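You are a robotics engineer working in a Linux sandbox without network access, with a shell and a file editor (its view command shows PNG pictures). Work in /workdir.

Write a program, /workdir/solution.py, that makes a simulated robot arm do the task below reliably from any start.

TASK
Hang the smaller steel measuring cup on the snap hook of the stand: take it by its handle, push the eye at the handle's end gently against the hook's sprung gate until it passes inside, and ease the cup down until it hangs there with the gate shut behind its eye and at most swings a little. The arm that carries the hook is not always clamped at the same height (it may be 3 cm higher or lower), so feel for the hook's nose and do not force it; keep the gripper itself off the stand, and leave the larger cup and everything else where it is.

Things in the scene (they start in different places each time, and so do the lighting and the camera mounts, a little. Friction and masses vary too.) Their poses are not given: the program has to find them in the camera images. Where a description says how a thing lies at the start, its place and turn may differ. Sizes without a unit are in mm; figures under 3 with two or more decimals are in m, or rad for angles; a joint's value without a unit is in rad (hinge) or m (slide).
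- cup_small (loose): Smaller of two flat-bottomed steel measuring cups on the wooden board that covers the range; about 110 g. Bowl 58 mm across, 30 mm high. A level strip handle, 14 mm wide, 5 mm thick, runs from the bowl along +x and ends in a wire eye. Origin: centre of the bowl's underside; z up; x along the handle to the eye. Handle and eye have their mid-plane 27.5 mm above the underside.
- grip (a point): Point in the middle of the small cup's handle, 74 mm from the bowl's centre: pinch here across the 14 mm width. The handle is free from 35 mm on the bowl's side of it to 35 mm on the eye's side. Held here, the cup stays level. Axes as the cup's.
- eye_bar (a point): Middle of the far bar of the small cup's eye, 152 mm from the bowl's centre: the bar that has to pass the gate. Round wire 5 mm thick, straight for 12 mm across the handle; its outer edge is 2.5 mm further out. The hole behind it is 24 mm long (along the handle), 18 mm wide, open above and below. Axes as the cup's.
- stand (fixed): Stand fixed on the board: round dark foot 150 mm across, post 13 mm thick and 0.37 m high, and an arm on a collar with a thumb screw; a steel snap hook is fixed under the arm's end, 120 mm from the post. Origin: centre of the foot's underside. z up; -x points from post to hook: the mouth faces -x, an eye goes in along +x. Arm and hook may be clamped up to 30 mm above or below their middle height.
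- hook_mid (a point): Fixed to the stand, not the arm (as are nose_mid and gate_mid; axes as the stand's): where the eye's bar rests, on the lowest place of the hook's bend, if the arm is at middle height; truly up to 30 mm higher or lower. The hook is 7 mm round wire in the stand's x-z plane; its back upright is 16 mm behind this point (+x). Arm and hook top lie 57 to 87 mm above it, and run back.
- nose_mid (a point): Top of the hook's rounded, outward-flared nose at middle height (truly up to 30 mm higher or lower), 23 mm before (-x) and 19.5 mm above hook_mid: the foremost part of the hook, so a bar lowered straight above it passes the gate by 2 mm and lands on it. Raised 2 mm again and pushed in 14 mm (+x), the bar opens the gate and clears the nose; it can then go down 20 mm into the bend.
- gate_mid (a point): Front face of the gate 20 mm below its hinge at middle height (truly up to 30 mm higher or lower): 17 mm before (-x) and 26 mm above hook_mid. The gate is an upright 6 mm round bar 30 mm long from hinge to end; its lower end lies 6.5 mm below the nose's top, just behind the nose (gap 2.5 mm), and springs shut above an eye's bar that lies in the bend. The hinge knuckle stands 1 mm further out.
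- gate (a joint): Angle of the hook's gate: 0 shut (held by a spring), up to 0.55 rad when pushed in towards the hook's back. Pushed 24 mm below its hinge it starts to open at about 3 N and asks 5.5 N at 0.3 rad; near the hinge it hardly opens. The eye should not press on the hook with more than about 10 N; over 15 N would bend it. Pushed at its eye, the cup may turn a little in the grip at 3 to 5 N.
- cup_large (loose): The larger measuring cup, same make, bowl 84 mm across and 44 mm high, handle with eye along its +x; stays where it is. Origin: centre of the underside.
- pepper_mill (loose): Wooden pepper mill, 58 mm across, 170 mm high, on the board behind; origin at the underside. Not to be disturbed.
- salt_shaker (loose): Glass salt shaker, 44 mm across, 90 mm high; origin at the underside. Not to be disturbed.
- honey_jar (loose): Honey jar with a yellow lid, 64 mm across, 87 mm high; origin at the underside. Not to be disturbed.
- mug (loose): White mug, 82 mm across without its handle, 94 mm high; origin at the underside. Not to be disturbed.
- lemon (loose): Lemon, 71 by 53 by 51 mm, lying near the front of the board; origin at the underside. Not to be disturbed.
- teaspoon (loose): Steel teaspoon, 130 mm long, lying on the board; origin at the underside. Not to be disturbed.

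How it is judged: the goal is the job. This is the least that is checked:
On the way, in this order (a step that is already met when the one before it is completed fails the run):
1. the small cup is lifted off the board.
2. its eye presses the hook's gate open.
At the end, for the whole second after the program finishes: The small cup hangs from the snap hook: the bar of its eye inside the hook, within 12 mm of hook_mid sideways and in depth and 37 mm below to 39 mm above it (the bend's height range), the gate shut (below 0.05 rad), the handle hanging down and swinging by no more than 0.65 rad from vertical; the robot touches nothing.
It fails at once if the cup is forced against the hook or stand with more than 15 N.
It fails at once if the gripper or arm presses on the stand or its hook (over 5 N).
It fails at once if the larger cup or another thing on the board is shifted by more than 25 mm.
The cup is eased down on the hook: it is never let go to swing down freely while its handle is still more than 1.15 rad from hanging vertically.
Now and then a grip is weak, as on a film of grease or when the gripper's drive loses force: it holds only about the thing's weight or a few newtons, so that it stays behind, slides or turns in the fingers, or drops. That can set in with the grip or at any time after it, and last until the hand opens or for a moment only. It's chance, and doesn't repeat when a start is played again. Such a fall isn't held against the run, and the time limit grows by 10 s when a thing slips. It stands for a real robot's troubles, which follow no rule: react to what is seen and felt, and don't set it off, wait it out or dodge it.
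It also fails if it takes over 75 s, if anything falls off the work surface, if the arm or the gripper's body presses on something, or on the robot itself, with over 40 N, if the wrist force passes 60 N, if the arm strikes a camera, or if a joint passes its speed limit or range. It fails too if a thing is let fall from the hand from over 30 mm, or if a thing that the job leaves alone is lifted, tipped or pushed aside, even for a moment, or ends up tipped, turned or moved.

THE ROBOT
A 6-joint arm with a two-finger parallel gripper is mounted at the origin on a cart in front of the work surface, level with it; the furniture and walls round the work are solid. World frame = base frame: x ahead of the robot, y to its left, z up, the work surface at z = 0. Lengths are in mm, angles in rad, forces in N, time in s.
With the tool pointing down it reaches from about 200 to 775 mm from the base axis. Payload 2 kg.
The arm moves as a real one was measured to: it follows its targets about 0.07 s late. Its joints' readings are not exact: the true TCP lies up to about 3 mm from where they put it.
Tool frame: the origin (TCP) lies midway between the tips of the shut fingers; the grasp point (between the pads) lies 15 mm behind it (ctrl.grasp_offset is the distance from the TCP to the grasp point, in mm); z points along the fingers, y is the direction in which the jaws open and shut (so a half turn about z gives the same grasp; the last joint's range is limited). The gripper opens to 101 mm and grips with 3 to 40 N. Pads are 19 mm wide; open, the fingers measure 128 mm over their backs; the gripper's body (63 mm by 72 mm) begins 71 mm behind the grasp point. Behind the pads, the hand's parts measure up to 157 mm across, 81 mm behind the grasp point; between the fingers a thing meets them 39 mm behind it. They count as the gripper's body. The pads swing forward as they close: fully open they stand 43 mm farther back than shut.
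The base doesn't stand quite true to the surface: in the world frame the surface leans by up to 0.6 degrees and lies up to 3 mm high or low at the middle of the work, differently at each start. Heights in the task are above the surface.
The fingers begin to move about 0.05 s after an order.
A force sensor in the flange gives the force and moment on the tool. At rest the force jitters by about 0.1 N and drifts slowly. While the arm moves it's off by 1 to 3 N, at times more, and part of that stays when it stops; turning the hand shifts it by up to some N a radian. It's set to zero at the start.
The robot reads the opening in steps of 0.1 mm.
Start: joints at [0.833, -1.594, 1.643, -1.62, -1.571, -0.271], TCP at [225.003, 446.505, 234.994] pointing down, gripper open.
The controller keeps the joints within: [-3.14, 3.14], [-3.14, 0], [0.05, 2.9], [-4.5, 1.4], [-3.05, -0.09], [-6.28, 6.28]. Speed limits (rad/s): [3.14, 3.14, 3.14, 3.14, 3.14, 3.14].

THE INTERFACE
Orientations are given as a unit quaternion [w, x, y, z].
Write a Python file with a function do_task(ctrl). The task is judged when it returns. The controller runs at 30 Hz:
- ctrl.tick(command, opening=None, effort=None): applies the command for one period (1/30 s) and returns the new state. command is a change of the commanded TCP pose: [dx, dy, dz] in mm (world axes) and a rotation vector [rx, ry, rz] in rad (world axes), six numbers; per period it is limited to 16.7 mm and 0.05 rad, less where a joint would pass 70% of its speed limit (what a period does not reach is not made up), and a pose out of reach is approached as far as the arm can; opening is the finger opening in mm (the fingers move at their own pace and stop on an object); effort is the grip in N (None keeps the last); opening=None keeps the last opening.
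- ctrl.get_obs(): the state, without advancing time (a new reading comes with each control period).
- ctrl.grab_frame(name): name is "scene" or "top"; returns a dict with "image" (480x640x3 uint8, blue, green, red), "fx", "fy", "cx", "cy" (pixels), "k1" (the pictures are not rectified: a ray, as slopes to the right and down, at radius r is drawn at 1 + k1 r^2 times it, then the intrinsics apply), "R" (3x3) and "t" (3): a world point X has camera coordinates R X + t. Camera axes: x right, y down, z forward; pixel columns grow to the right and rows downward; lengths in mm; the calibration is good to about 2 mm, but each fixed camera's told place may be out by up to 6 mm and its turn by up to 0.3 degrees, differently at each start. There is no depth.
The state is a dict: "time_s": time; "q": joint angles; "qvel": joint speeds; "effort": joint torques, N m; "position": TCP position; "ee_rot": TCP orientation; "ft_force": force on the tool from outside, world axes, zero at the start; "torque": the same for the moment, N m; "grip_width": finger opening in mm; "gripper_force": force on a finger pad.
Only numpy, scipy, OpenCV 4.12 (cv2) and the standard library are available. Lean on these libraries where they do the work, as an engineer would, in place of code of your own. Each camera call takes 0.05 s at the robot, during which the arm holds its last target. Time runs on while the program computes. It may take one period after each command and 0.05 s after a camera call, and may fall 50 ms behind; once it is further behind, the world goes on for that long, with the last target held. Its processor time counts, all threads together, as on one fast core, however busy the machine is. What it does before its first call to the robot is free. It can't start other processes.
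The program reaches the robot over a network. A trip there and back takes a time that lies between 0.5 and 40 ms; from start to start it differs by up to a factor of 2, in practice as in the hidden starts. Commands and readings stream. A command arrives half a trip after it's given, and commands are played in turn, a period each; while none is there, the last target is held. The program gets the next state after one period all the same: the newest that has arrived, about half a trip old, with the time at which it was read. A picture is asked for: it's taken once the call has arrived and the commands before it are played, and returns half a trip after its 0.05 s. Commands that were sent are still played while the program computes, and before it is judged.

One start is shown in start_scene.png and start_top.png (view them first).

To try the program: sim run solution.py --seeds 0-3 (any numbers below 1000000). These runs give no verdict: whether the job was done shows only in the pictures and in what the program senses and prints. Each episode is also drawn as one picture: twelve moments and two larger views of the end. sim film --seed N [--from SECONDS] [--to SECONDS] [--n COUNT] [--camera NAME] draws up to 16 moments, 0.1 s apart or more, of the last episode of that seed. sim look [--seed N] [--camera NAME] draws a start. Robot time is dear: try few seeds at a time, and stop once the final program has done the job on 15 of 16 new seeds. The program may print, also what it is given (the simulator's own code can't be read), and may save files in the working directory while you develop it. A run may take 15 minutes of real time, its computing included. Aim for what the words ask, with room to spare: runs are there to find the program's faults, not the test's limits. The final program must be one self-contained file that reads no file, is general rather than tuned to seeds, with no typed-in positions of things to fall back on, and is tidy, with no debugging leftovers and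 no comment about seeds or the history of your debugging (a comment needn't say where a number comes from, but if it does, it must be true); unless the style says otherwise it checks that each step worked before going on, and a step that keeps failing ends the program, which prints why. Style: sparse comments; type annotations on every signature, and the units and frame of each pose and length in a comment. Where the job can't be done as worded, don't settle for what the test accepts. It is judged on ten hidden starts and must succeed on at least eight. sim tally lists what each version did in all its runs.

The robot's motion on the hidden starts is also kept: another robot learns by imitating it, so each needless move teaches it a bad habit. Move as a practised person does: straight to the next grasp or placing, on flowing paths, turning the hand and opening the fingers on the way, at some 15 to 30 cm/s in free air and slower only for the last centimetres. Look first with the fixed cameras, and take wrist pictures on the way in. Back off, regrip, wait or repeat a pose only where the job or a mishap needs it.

View /workdir/start_scene.png

View /workdir/start_top.png

```bash
cd /workdir; ls -la; sim --help; sim run --help; sim film --help; sim look --help; nproc; python3 -V
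```

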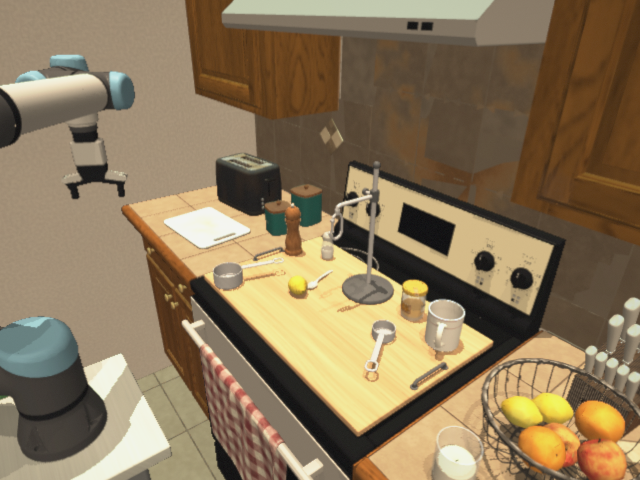

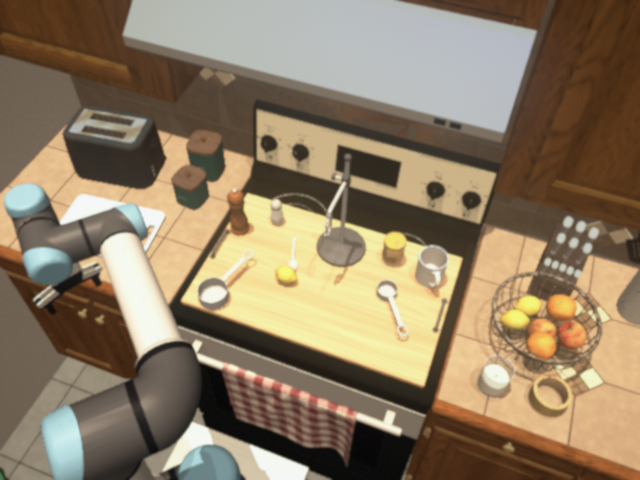

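```text
total 788
drwxr-xr-x  3 agent agent   4096 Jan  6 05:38 .
drwxr-xr-x 23 root  root    4096 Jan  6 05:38 ..
drwxr-xr-x  2 agent agent   4096 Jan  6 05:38 pics
-rw-r--r--  1 agent agent 414160 Jan  1  1970 start_scene.png
-rw-r--r--  1 agent agent 374922 Jan  1  1970 start_top.png
usage: sim [-h] {run,look,film,tally} ...

positional arguments:
  {run,look,film,tally}

options:
  -h, --help            show this help message and exit
usage: sim run [-h] [--seeds SEEDS] [--film] program

positional arguments:
  program

options:
  -h, --help     show this help message and exit
  --seeds SEEDS
  --film
usage: sim film [-h] [--seed SEED] [--from START] [--to STOP] [--n N]
                [--camera CAMERA]

options:
  -h, --help       show this help message and exit
  --seed SEED
  --from START
  --to STOP
  --n N
  --camera CAMERA
usage: sim look [-h] [--seed SEED] [--camera CAMERA]

options:
  -h, --help       show this help message and exit
  --seed SEED
  --camera CAMERA
4
Python 3.13.15
```

```bash
cd /workdir; mkdir -p data; cat > grab.py <<'E'
import numpy as np, pickle, os, time
def do_task(ctrl):
    d={n:[ctrl.grab_frame(n) for _ in range(3)] for n in ("scene","top")}
    d['obs']=ctrl.get_obs()
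    k=time.time_ns()
    pickle.dump(d,open(f'/workdir/data/g_{k}.pkl','wb'))
    print(k, ctrl.grasp_offset, [a for a in dir(ctrl) if not a.startswith('_')])
    print(d['obs'])
    for n in ("scene","top"):
        f=d[n][0]; print(n,{k:v for k,v in f.items() if k!='image'}, -np.array(f['R']).T@f['t'])
E
time sim run grab.py --seeds 0-1; ls data pics; sim look --seed 2; sim tally
```

```text
seed 0: ran (1.62 s)
  peaks (forces smoothed over 0.04 s; joint_speed as a share of its limit): {'wrist_N': 0.02, 'joint_speed': 0.0}
  printed:
    1799215588559713690 15.0 ['MotionError', 'get_obs', 'grab_frame', 'grasp_offset', 'tick']
    {'time_s': 0.3167, 'q': array([ 0.832704, -1.593912,  1.643388, -1.620312, -1.570788, -0.27132 ]), 'qvel': array([-0.00012358, -0.00021515, -0.00034401,  0.00020045,  0.00028691,
           -0.00034721]), 'effort': array([-5.49917503e-02, -2.15301727e+01, -2.25456335e+01, -2.42760830e+00,
           -1.85219592e-02, -4.00026771e-02]), 'position': array([225.00317342, 446.51437808, 235.00674622]), 'ee_rot': array([-9.49560679e-06,  8.51471150e-01,  5.24401449e-01,  1.79069297e-05]), 'ft_force': array([-0.05764088, -0.11354313,  0.0167646 ]), 'torque': array([-0.00444466,  0.00441257,  0.00263457]), 'gripper_force': 0.0, 'grip_width': 100.72399999999999}
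    scene {'fx': 444.4803077455902, 'fy': 444.4803077455902, 'cx': 321.3543709313575, 'cy': 239.81101646775687, 'k1': -0.005989175560920454, 'R': array([[ 0.80343549, -0.59449886, -0.03259627],
           [-0.29980622, -0.35665845, -0.88482257],
           [ 0.51440027,  0.72067043, -0.46478651]]), 't': array([-485.86545492,  362.82728303,  898.4012872 ])} [  37.00156354 -806.89228051  722.76516407]
    top {'fx': 624.753830960958, 'fy': 624.753830960958, 'cx': 314.75277976275163, 'cy': 244.1090197656835, 'k1': 0.02440727984697056, 'R': array([[ 0.33417328, -0.94250977, -0.00188417],
           [-0.73906658, -0.26079947, -0.62109921],
           [ 0.58490068,  0.20894729, -0.78372969]]), 't': array([-200.63907171,  599.11562001, 1414.56426888])} [-317.54505481 -328.42461062 1480.36821343]
seed 1: ran (1.63 s)
  peaks (forces smoothed over 0.04 s; joint_speed as a share of its limit): {'wrist_N': 0.02, 'joint_speed': 0.0}
  printed:
    1799215588359029327 15.0 ['MotionError', 'get_obs', 'grab_frame', 'grasp_offset', 'tick']
    {'time_s': 0.3333, 'q': array([ 0.832692, -1.593888,  1.643412, -1.6203  , -1.5708  , -0.271296]), 'qvel': array([-0.0005462 ,  0.00023628,  0.00081862,  0.00044312, -0.00015287,
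           -0.00022023]), 'effort': array([-2.44439858e-01, -2.11675164e+01, -2.25206793e+01, -2.38243126e+00,
           -5.84562921e-02,  3.41127722e-03]), 'position': array([225.00426285, 446.50103769, 234.9821887 ]), 'ee_rot': array([ 4.58025155e-06,  8.51480590e-01,  5.24386123e-01, -9.25683814e-06]), 'ft_force': array([ 0.05402227, -0.10350943, -0.15853488]), 'torque': array([0.0059692 , 0.00417587, 0.00652349]), 'gripper_force': 0.0, 'grip_width': 100.72399999999999}
    scene {'fx': 444.4803077455902, 'fy': 444.4803077455902, 'cx': 321.3543709313575, 'cy': 239.81101646775687, 'k1': -0.005989175560920454, 'R': array([[ 0.80484994, -0.59340565, -0.00929015],
           [-0.28720063, -0.37574276, -0.88109771],
           [ 0.51935766,  0.71181957, -0.47284302]]), 't': array([-506.03037489,  367.36348775,  873.57234684])} [  59.0890555  -784.07300932  732.0446142 ]
    top {'fx': 624.753830960958, 'fy': 624.753830960958, 'cx': 314.75277976275163, 'cy': 244.1090197656835, 'k1': 0.02440727984697056, 'R': array([[ 0.31801107, -0.94792454, -0.0175507 ],
           [-0.76180121, -0.24446283, -0.59991402],
           [ 0.56438273,  0.20414944, -0.79987195]]), 't': array([-189.6116269 ,  575.77717024, 1425.81891552])} [-305.78122969 -330.0615369  1482.56154007]
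2 run
data:
g_1799215588359029327.pkl
g_1799215588559713690.pkl

pics:
picture: /workdir/pics/look_1.png
version 1, grab.py: 2 runs, on seeds 0-1; peak wrist force 0 N, highest fall 0 mm, largest shift of a thing to be left alone 1 mm
The program as it stands hasn't run.

real	0m8.246s
user	0m0.012s
sys	0m0.019s
```

```bash
cd /workdir; ls -la data pics; for s in 3 4 5; do sim look --seed $s; done; sim look --seed 3 --camera scene; python3 -c "
import cv2,glob
for f in sorted(glob.glob('pics/*')): print(f,cv2.imread(f).shape)"
```

View /workdir/pics/look_1.png

```text
data:
total 10816
drwxr-xr-x 2 agent agent    4096 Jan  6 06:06 .
drwxr-xr-x 4 agent agent    4096 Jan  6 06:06 ..
-rw-r--r-- 1 agent agent 5532024 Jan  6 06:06 g_1799215588359029327.pkl
-rw-r--r-- 1 agent agent 5532024 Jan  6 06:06 g_1799215588559713690.pkl

pics:
total 416
drwxr-xr-x 2 agent agent   4096 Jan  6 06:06 .
drwxr-xr-x 4 agent agent   4096 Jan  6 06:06 ..
-rw-r--r-- 1 agent agent 417595 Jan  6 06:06 look_1.png
picture: /workdir/pics/look_2.png
picture: /workdir/pics/look_3.png
picture: /workdir/pics/look_4.png
picture: /workdir/pics/look_5.png
pics/look_1.png (480, 640, 3)
pics/look_2.png (480, 640, 3)
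pics/look_3.png (480, 640, 3)
pics/look_4.png (480, 640, 3)
pics/look_5.png (480, 640, 3)
```

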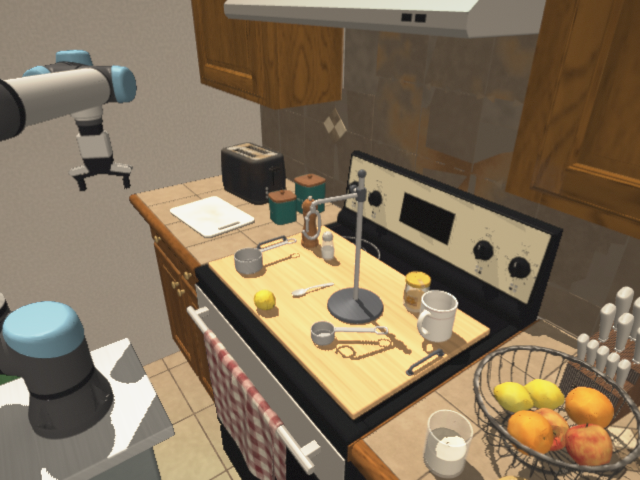

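```bash
cd /workdir; mv data/g_1799215588559713690.pkl data/s0.pkl; mv data/g_1799215588359029327.pkl data/s1.pkl
sim run grab.py --seeds 2-15 > out.txt; python3 - <<'E'
import re,os,pickle,cv2,numpy as np
t=open('out.txt').read()
for s,k in re.findall(r'seed (\d+): ran.*?printed:\s+(\d+)',t,re.S): os.rename(f'data/g_{k}.pkl',f'data/s{s}.pkl')
for cam,(x0,y0) in (('scene',(190,140)),('top',(170,120))):
    ims=[pickle.load(open(f'data/s{s}.pkl','rb'))[cam][0]['image'][y0:y0+290,x0:x0+320] for s in range(16)]
    m=np.vstack([np.hstack(ims[i*4:i*4+4]) for i in range(4)])
    cv2.imwrite(f'm_{cam}.png',cv2.resize(m,None,fx=1.4,fy=1.4,interpolation=cv2.INTER_CUBIC))
E
```

View /workdir/m_scene.png

View /workdir/m_top.png

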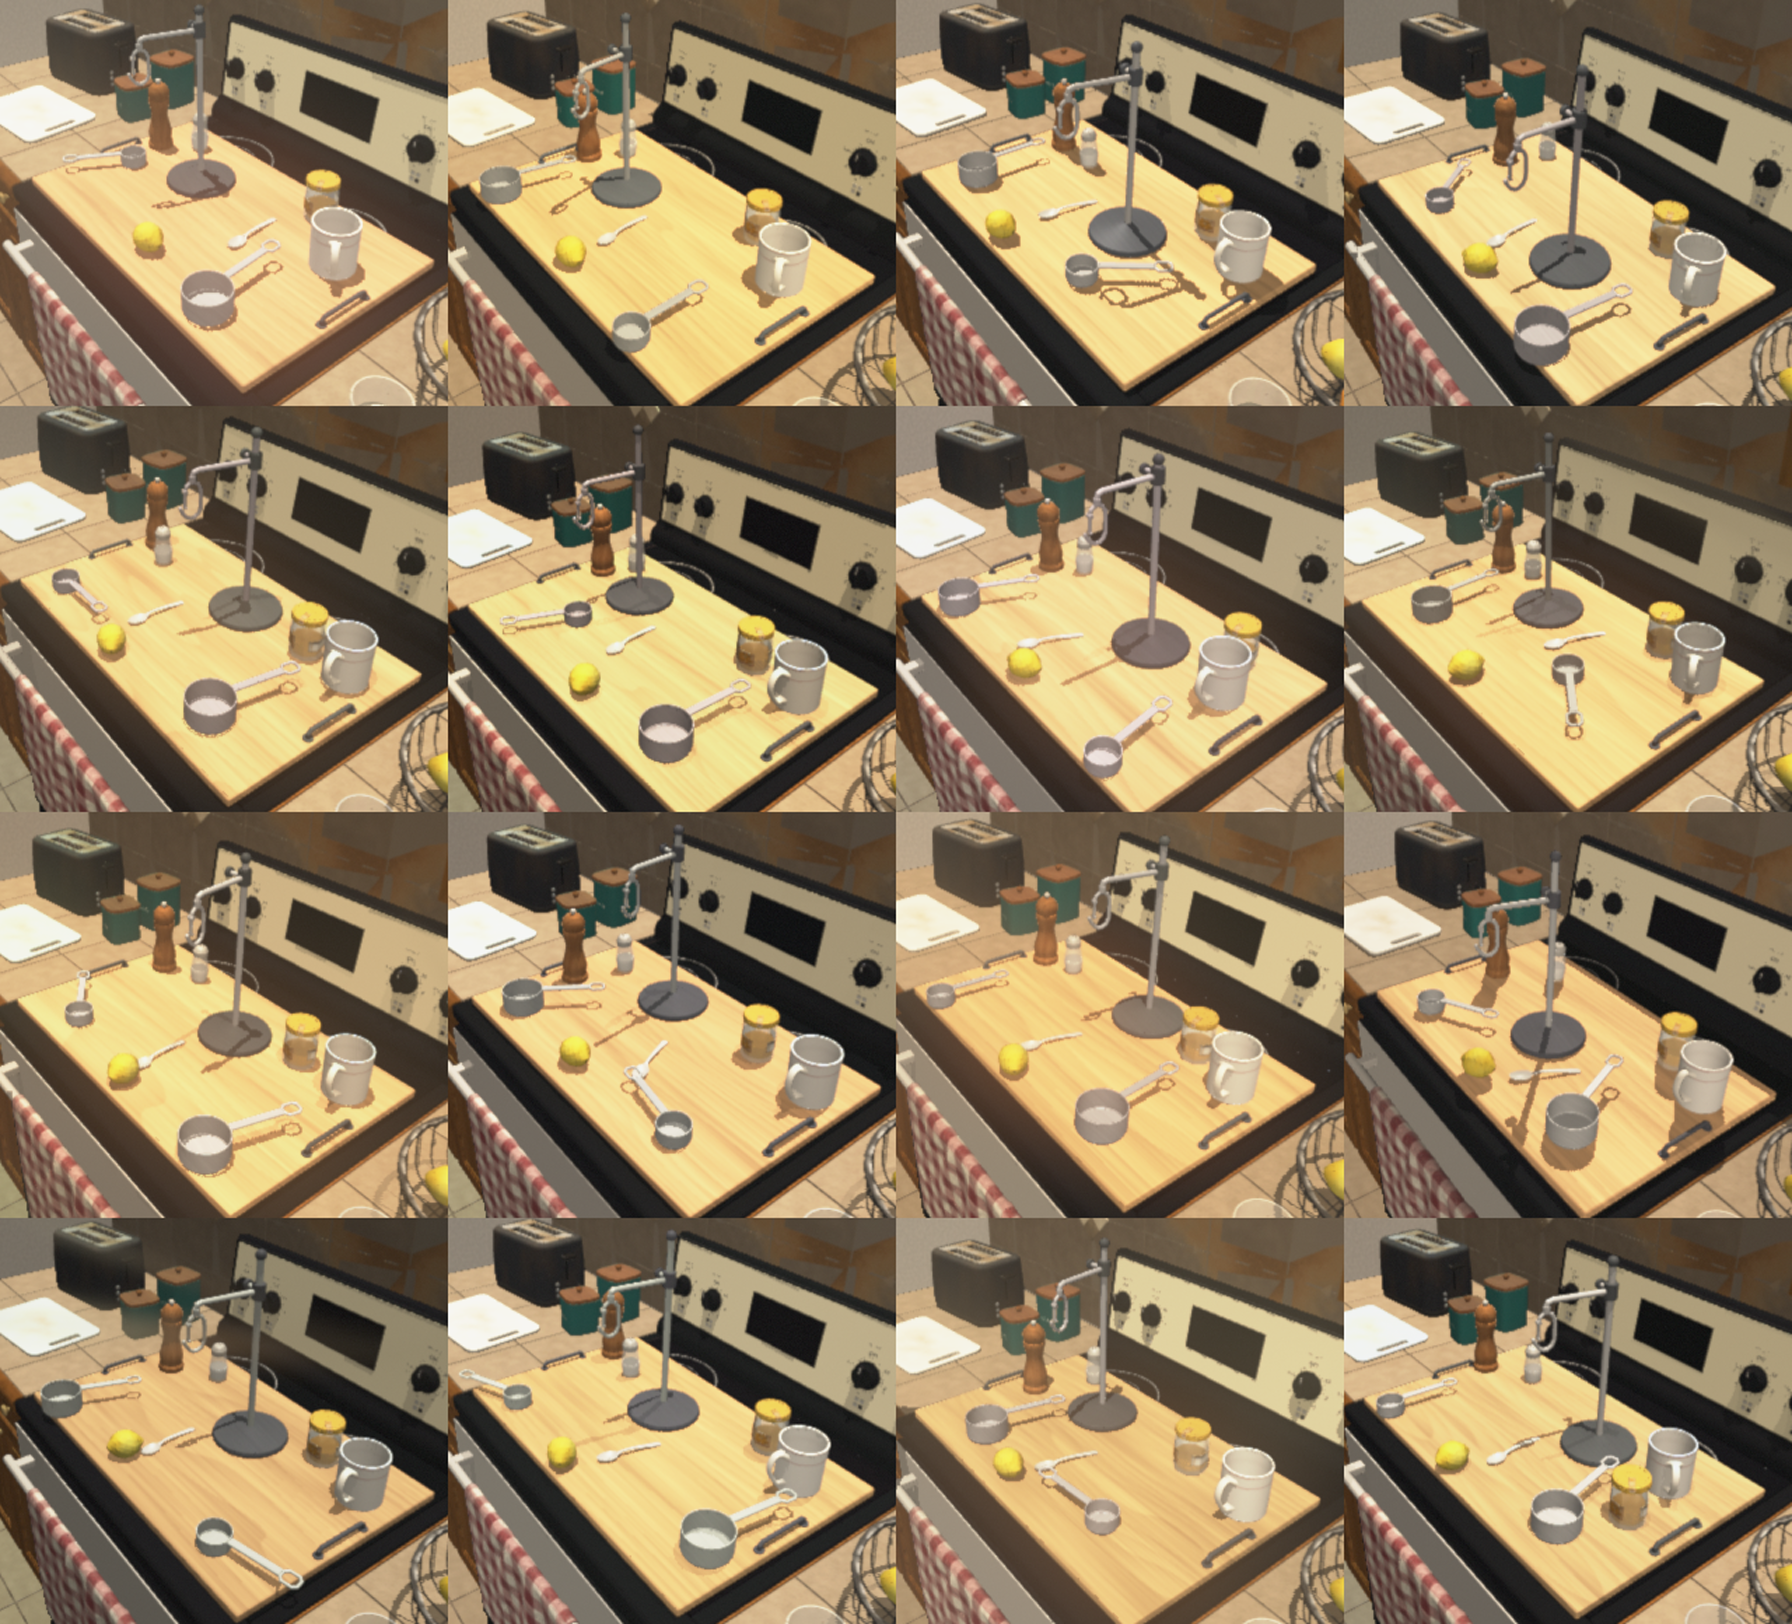

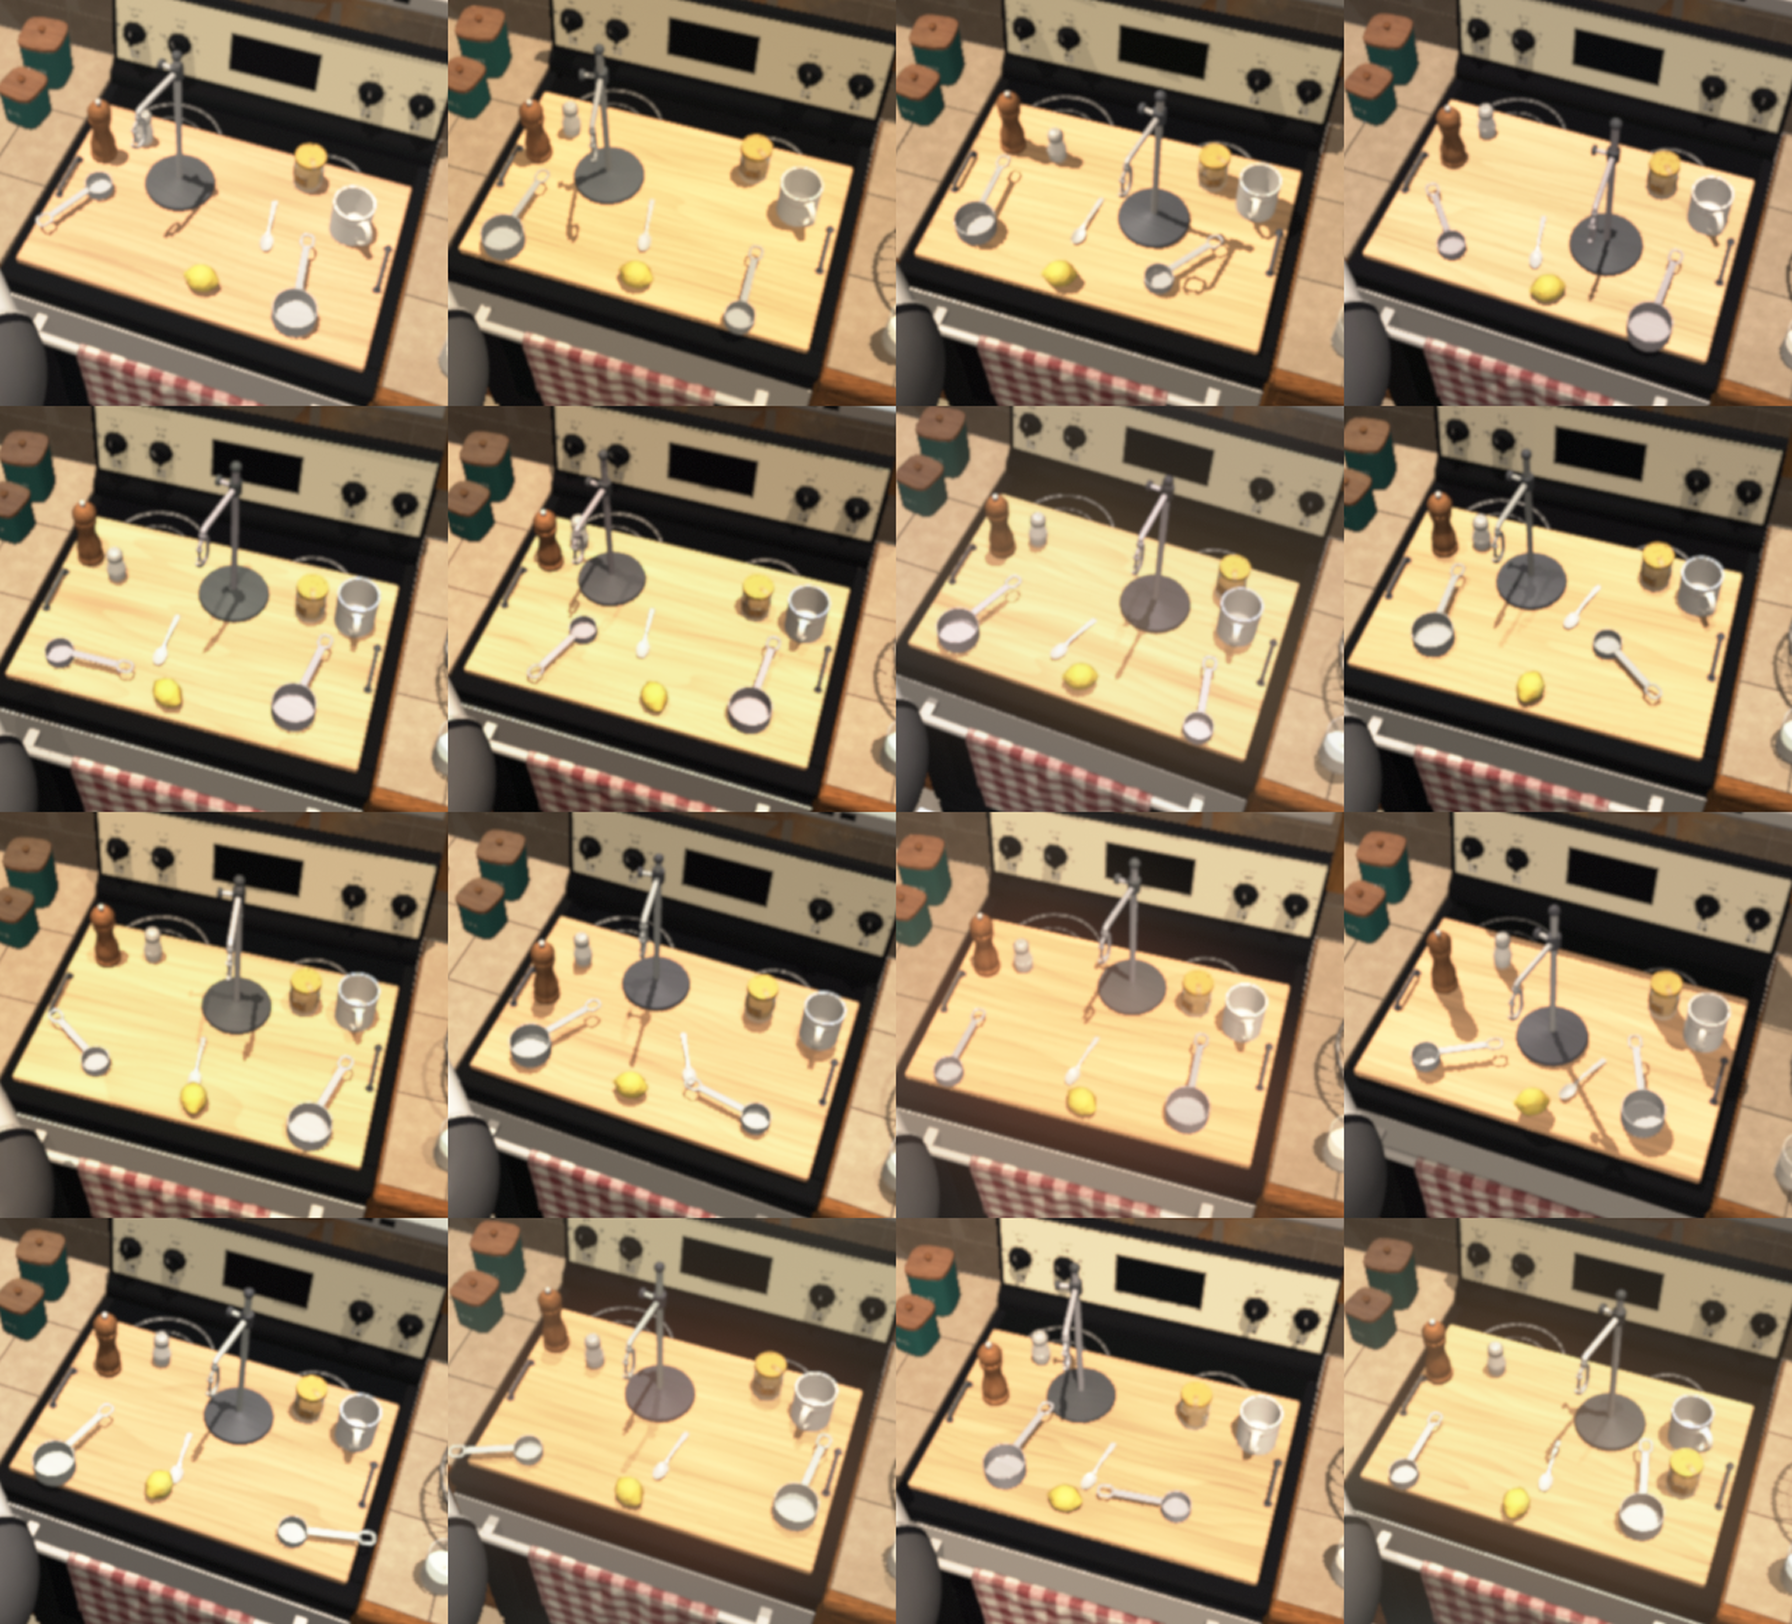

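```bash
cd /workdir; cat > u.py <<'E'
import pickle,cv2,numpy as np
def load(s): return pickle.load(open(f'/workdir/data/s{s}.pkl','rb'))
def proj(f,X):
    c=np.asarray(X,float)@f['R'].T+f['t']; u=c[...,:2]/c[...,2:]
    u=u*(1+f['k1']*(u**2).sum(-1,keepdims=True))
    return u*[f['fx'],f['fy']]+[f['cx'],f['cy']]
def back(f,p,z):
    d=(np.array(p,float)-[f['cx'],f['cy']])/[f['fx'],f['fy']]; u=d.copy()
    for _ in range(4): u=d/(1+f['k1']*(u@u))
    r=f['R'].T@np.r_[u,1]; o=-f['R'].T@f['t']
    return o+r*(z-o[2])/r[2]
E
python3 - <<'E'
from u import *
rows=[]
for s in (2,3,4,10):
    d=load(s)
    # find foot
    f=d['top'][0]
    xs,ys=np.meshgrid(np.arange(300,900,2.),np.arange(-400,400,2.))
    P=proj(f,np.stack([xs,ys,0*xs+5],-1)).astype('f')
    o=cv2.remap(f['image'],P[...,0],P[...,1],1)
    f=d['scene'][0];P=proj(f,np.stack([xs,ys,0*xs+5],-1)).astype('f')
    o2=cv2.remap(f['image'],P[...,0],P[...,1],1)
    rows.append(np.vstack([o,o2]))
    print(np.std(d['scene'][0]['image'].astype(float)-d['scene'][1]['image']),np.std(d['top'][0]['image'].astype(float)-d['top'][1]['image']))
cv2.imwrite('a.png',np.hstack(rows))
ims=[]
for s,(x,y),(a,b) in ((3,(295,175),(310,195)),(4,(305,145),(280,150))):
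    d=load(s)
    im=np.mean([f['image'] for f in d['scene']],0)[y:y+110,x:x+90]
    im2=np.mean([f['image'] for f in d['top']],0)[b:b+110,a:a+90]
    ims.append(np.hstack([im,im2]))
cv2.imwrite('b.png',cv2.resize(np.vstack(ims),None,fx=8,fy=8,interpolation=cv2.INTER_CUBIC))
E
```

View /workdir/a.png

View /workdir/b.png

```text
1.0480010331701244 0.8119286297528876
1.0591670464216731 0.7702680585458732
1.0288706265611172 0.7866179201313793
0.9202473496663844 0.6881227461069757
[ WARN:0@0.185] global loadsave.cpp:1063 imwrite_ Unsupported depth image for selected encoder is fallbacked to CV_8U.
```

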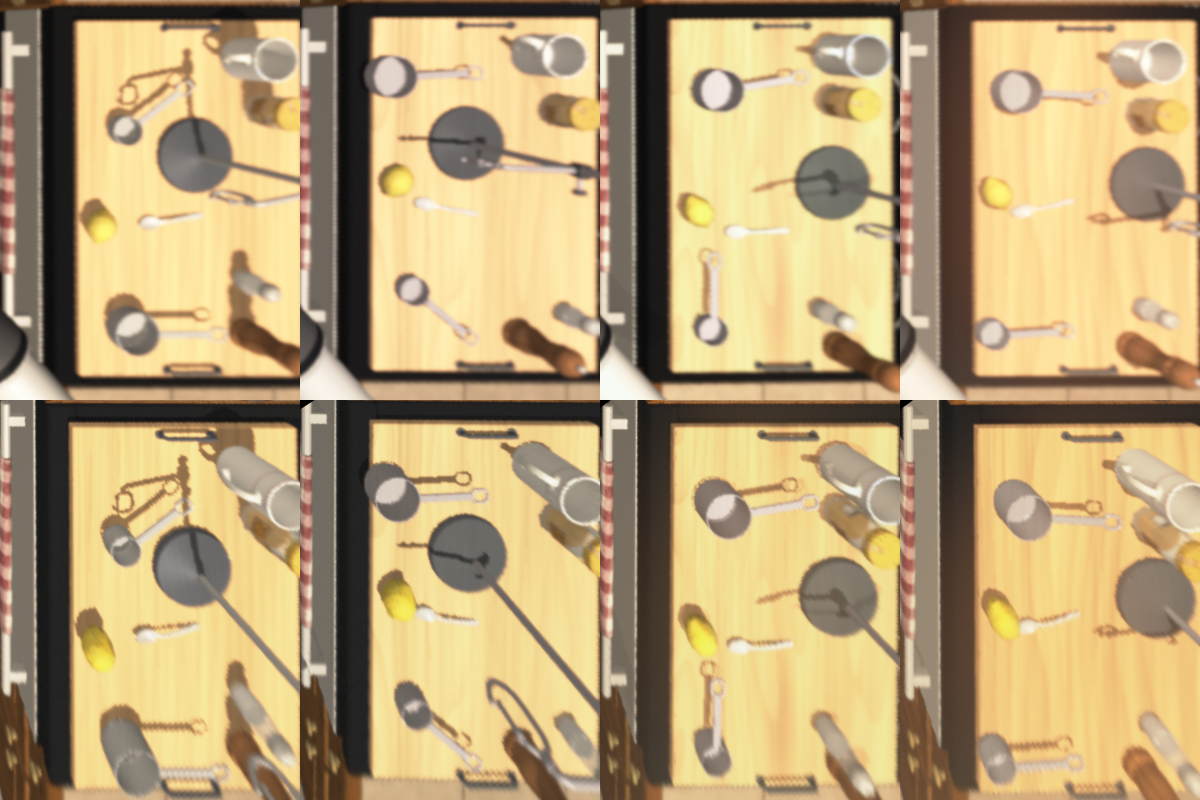

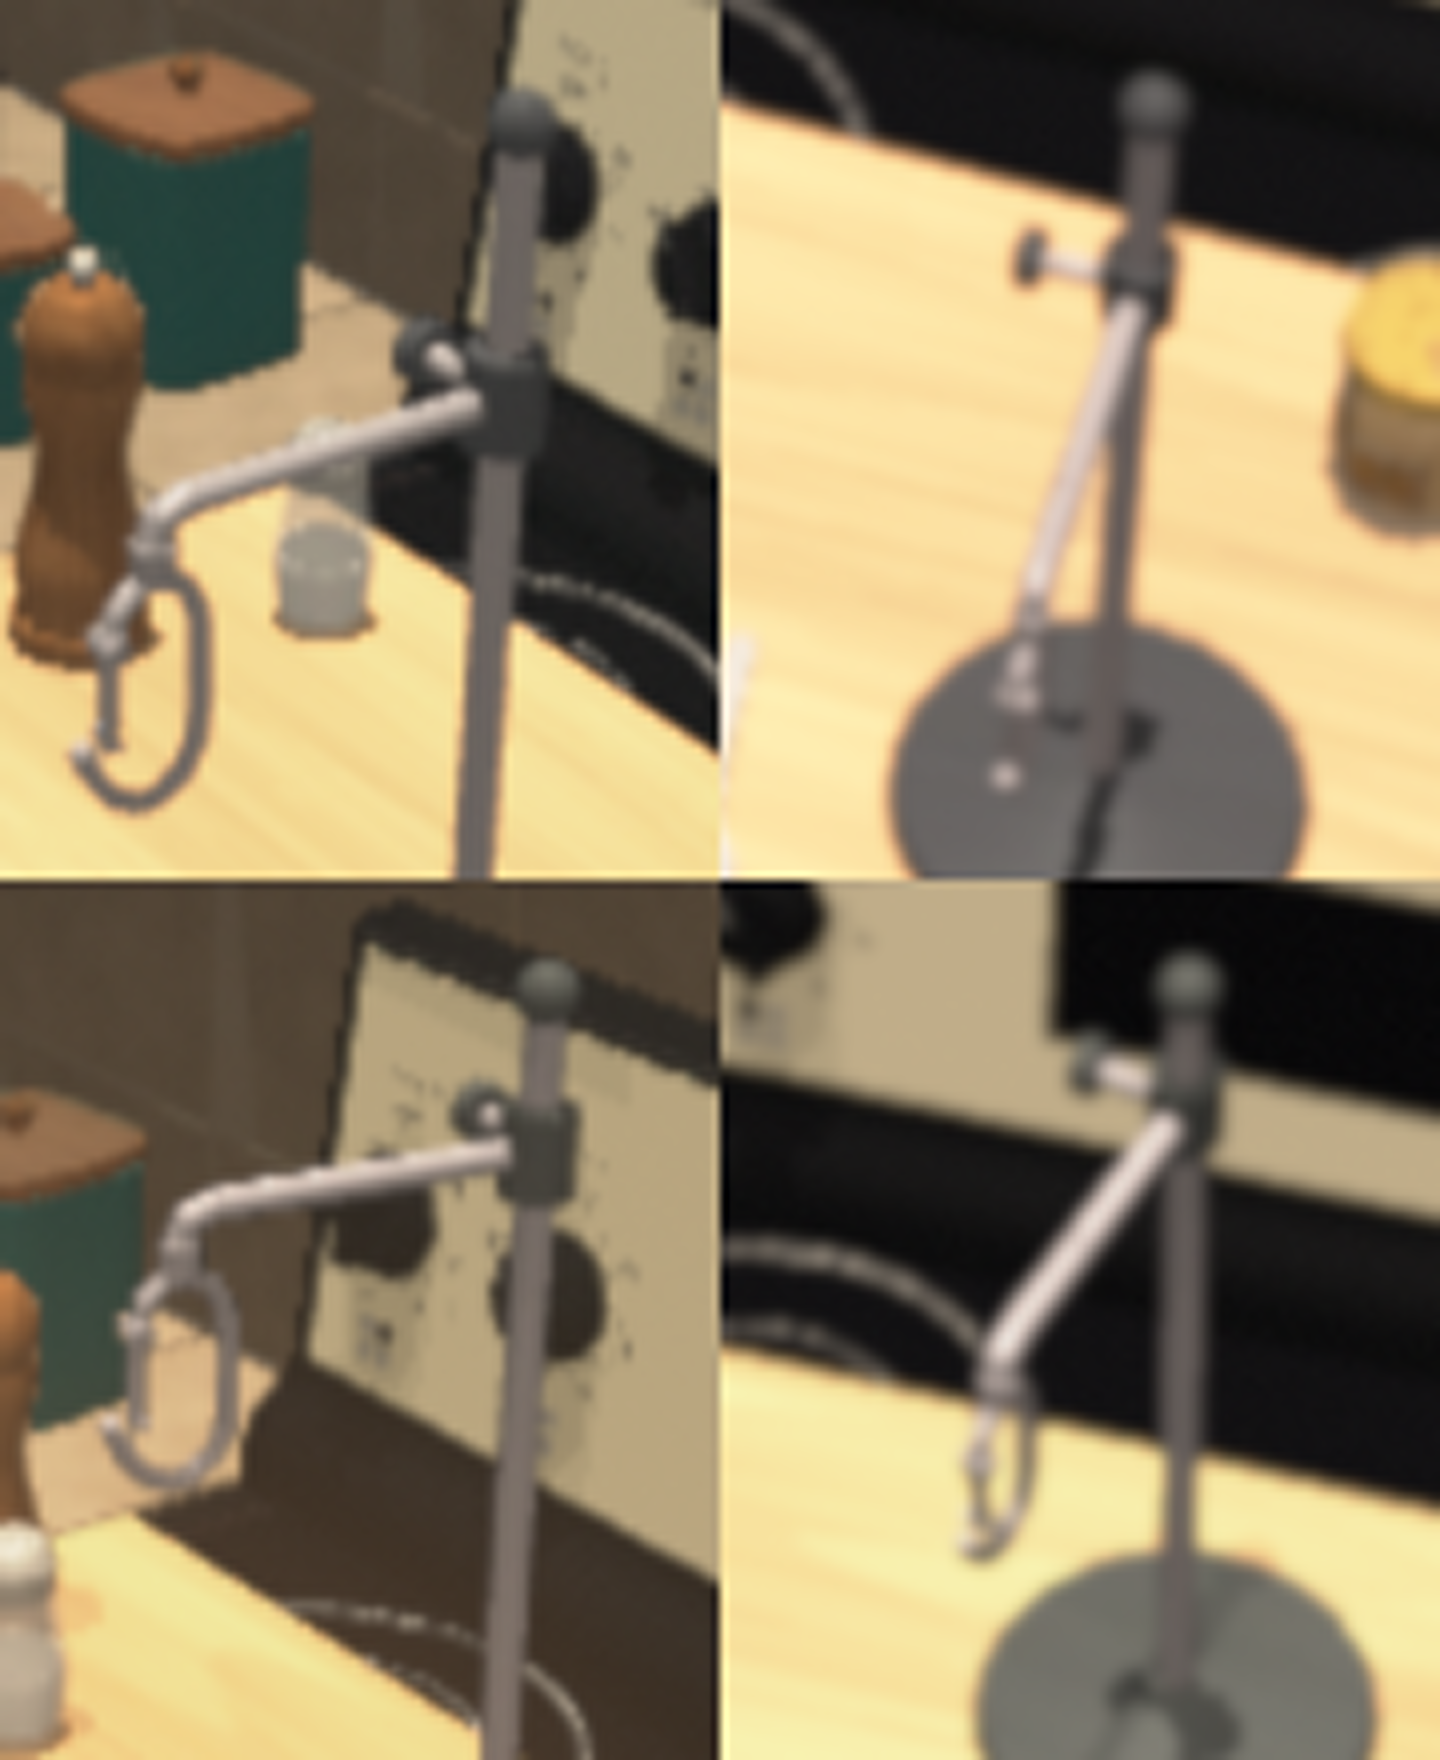

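```bash
cd /workdir; cat > kin.py <<'E'
import numpy as np
from scipy.spatial.transform import Rotation as Ro
from scipy.optimize import least_squares
def frames(q,D=(162.5,0,0,133.3,99.7,99.6),A=(0,-425,-392.2,0,0,0)):
    al=(np.pi/2,0,0,np.pi/2,-np.pi/2,0); T=np.diag([-1.,-1,1,1]); out=[T]
    for t,d,a,l in zip(q,D,A,al):
        c,s,cl,sl=np.cos(t),np.sin(t),np.cos(l),np.sin(l)
        T=T@np.array([[c,-s*cl,s*sl,a*c],[s,c*cl,-c*sl,a*s],[0,sl,cl,d],[0,0,0,1]]); out.append(T)
    return out
q0=np.array([ 0.832704, -1.593912,  1.643388, -1.620312, -1.570788, -0.27132 ])
L=frames(q0)[-1][2,3]-235
def ik(p,R,q=q0):
    def r(q):
        T=frames(q)[-1]; return np.r_[T[:3,3]+L*T[:3,2]-p,300*Ro.from_matrix(T[:3,:3]@R.T).as_rotvec()]
    return least_squares(r,q).x
def caps(q):
    F=frames(q); o=[f[:3,3] for f in F]; z=F[1][:3,2]; zt=F[6][:3,2]; z4=F[4][:3,2]
    return dict(base=(o[0],o[1]+[0,0,20],62),sh=(o[1]+38*z,o[1]+158*z,60),up=(o[1]+138*z,o[2]+138*z,52),el=(o[2]+20*z,o[2]+147*z,57),fore=(o[2]+7*z,o[3]+7*z,40),
      w1=(o[3]-13*z,o[3]+127*z,41),w2=(o[4]-15*z4,o[4]+110*z4,41),w3=(o[5]-20*zt,o[6],41),body=(o[6],o[6]+zt*(L-110),42))
def dist(a,b):
    t=np.linspace(0,1,60)[:,None]; A=a[0]+t*(a[1]-a[0]);B=b[0]+t*(b[1]-b[0])
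    return np.linalg.norm(A[:,None]-B,axis=2).min()-a[2]-b[2]
if __name__=='__main__':
    np.set_printoptions(precision=2,suppress=True)
    print(frames(q0)[-1],L,Ro.from_quat([0,.85147,.5244,0],scalar_first=True).as_matrix())
    for hx,hy,yaw in ((500,0,0),(500,-110,.3),(500,-110,-.3),(500,110,.3),(500,110,-.3),(540,0,0),(600,0,0),(680,100,0),(680,-100,0)):
      for phi in (45,55,65,86):
        R=(Ro.from_euler('z',yaw)*Ro.from_euler('y',-np.radians(phi))).as_matrix()@np.diag([1,-1,-1])
        q=ik(np.array([hx,hy,200-85.])+15*R[:,2],R,np.array([-.3,-1.5,2.4,-3,-1.4,-1.5])); c=caps(q)
        m=min((dist(c[a],c[b]),a,b) for a in('base','sh','up') for b in ('w1','w2','w3','body'))
        print(hx,hy,yaw,phi,q,'self %.0f %s %s'%m,'minz %.0f'%(min(c['w1'][0][2],c['w2'][0][2])-41))
      cam=np.array([-310,-330,1480.])
      for phi in (0,20):
        R=(Ro.from_euler('z',yaw)*Ro.from_euler('y',-np.radians(phi))).as_matrix()@np.diag([1,-1,-1])
        ex=(Ro.from_euler('z',yaw)*Ro.from_euler('y',-np.radians(phi+30))).apply([1,0,0]); bar=np.array([hx-45,hy,260.])
        q=ik(bar-85*ex+15*R[:,2],R,np.array([-.3,-1.5,2,-2,-1.4,-1.5])); c=caps(q)
        print('   vis',phi,[ '%.0f %s'%min((dist((P,P+.6*(cam-P),0),v),k) for k,v in c.items()) for P in (bar,bar-152*ex)])
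E
python3 kin.py
```

```text
[[  0.89  -0.45   0.   225.45]
 [ -0.45  -0.89   0.   445.96]
 [  0.    -0.    -1.   468.39]
 [  0.     0.     0.     1.  ]] 233.39384296362266 [[ 0.45  0.89  0.  ]
 [ 0.89 -0.45  0.  ]
 [ 0.    0.   -1.  ]]
500 0 0 45 [-0.51 -1.76  2.65 -3.18 -1.22 -1.94] self 78 up w2 minz 223
500 0 0 55 [-0.59 -1.58  2.79 -3.65 -1.1  -1.94] self 33 sh w2 minz 169
500 0 0 65 [-0.68 -1.16  2.88 -4.32 -0.96 -1.9 ] self 5 sh w2 minz 110
500 0 0 86 [-0.82 -0.35  2.73 -5.42 -0.76 -1.65] self -35 up w2 minz -18
   vis 0 ['-13 body', '-3 fore']
   vis 20 ['12 body', '5 w1']
500 -110 0.3 45 [-0.96 -1.74  2.5  -2.63 -0.83 -2.72] self 126 up w2 minz 266
500 -110 0.3 55 [-1.08 -1.69  2.61 -2.76 -0.64 -2.82] self 91 up w2 minz 226
500 -110 0.3 65 [-1.18 -1.56  2.7  -2.91 -0.45 -2.93] self 60 up w2 minz 186
500 -110 0.3 86 [-1.29 -1.2   2.77 -2.85 -0.07 -3.44] self 35 up w2 minz 125
   vis 0 ['-40 body', '14 w1']
   vis 20 ['-34 w3', '13 w1']
500 -110 -0.3 45 [-0.63 -1.7   2.62 -3.25 -1.34 -1.81] self 91 up w2 minz 220
500 -110 -0.3 55 [-0.68 -1.52  2.74 -3.72 -1.26 -1.8 ] self 51 up w2 minz 165
500 -110 -0.3 65 [-0.74 -1.16  2.81 -4.32 -1.17 -1.77] self 21 up w3 minz 106
500 -110 -0.3 86 [-0.82 -0.44  2.69 -5.31 -1.05 -1.61] self -17 up w2 minz -18
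   vis 0 ['-2 body', '1 fore']
   vis 20 ['24 body', '22 w1']
500 110 0.3 45 [-0.33 -1.73  2.62 -3.14 -1.14 -2.05] self 89 up w2 minz 227
500 110 0.3 55 [-0.42 -1.57  2.76 -3.57 -1.   -2.04] self 44 up w2 minz 173
500 110 0.3 65 [-0.52 -1.2   2.84 -4.19 -0.85 -2.  ] self 17 sh w2 minz 114
500 110 0.3 86 [-0.66 -0.42  2.7  -5.29 -0.62 -1.67] self -18 up w2 minz -18
   vis 0 ['-32 w1', '-12 fore']
   vis 20 ['-8 w3', '-23 w1']
500 110 -0.3 45 [ 0.15 -1.57  2.5  -3.24 -1.88 -1.25] self 130 up w2 minz 222
500 110 -0.3 55 [ 0.2  -1.4   2.58 -3.64 -1.97 -1.27] self 108 up w2 minz 167
500 110 -0.3 65 [ 0.25 -1.16  2.61 -4.09 -2.07 -1.32] self 98 up w3 minz 108
500 110 -0.3 86 [ 0.31 -0.64  2.47 -4.88 -2.18 -1.52] self 67 up w3 minz -18
   vis 0 ['-38 w1', '-33 fore']
   vis 20 ['31 body', '-36 fore']
540 0 0 45 [-0.44 -1.63  2.55 -3.24 -1.27 -1.89] self 113 up w2 minz 222
540 0 0 55 [-0.5  -1.47  2.67 -3.67 -1.17 -1.87] self 76 up w2 minz 167
540 0 0 65 [-0.56 -1.17  2.74 -4.21 -1.07 -1.83] self 53 up w3 minz 108
540 0 0 86 [-0.64 -0.53  2.63 -5.15 -0.93 -1.62] self 11 up w2 minz -18
   vis 0 ['-23 w1', '-3 fore']
   vis 20 ['9 body', '-11 w1']
600 0 0 45 [-0.36 -1.47  2.4  -3.25 -1.32 -1.83] self 163 up w2 minz 221
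600 0 0 55 [-0.4  -1.35  2.5  -3.65 -1.24 -1.81] self 134 up w2 minz 165
600 0 0 65 [-0.44 -1.14  2.56 -4.09 -1.17 -1.77] self 109 up w3 minz 106
600 0 0 86 [-0.49 -0.64  2.47 -4.89 -1.08 -1.61] self 66 up w3 minz -18
   vis 0 ['-35 w1', '-5 fore']
   vis 20 ['5 body', '-30 w1']
680 100 0 45 [-0.07 -1.28  2.15 -3.23 -1.52 -1.62] self 229 up w2 minz 218
680 100 0 55 [-0.08 -1.19  2.24 -3.58 -1.51 -1.62] self 211 up w2 minz 163
680 100 0 65 [-0.09 -1.05  2.29 -3.95 -1.49 -1.61] self 174 up w3 minz 105
680 100 0 86 [-0.09 -0.68  2.21 -4.61 -1.48 -1.58] self 134 up w3 minz -18
   vis 0 ['-22 fore', '-26 fore']
   vis 20 ['8 body', '-31 fore']
680 -100 0 45 [-0.51 -1.3   2.16 -3.15 -1.22 -1.94] self 226 up w2 minz 223
680 -100 0 55 [-0.55 -1.21  2.26 -3.5  -1.13 -1.91] self 206 up w2 minz 168
680 -100 0 65 [-0.59 -1.06  2.31 -3.87 -1.05 -1.84] self 181 up w3 minz 108
680 -100 0 86 [-0.63 -0.68  2.22 -4.59 -0.94 -1.62] self 137 up w3 minz -18
   vis 0 ['-34 w1', '6 fore']
   vis 20 ['-9 body', '-34 w1']
```

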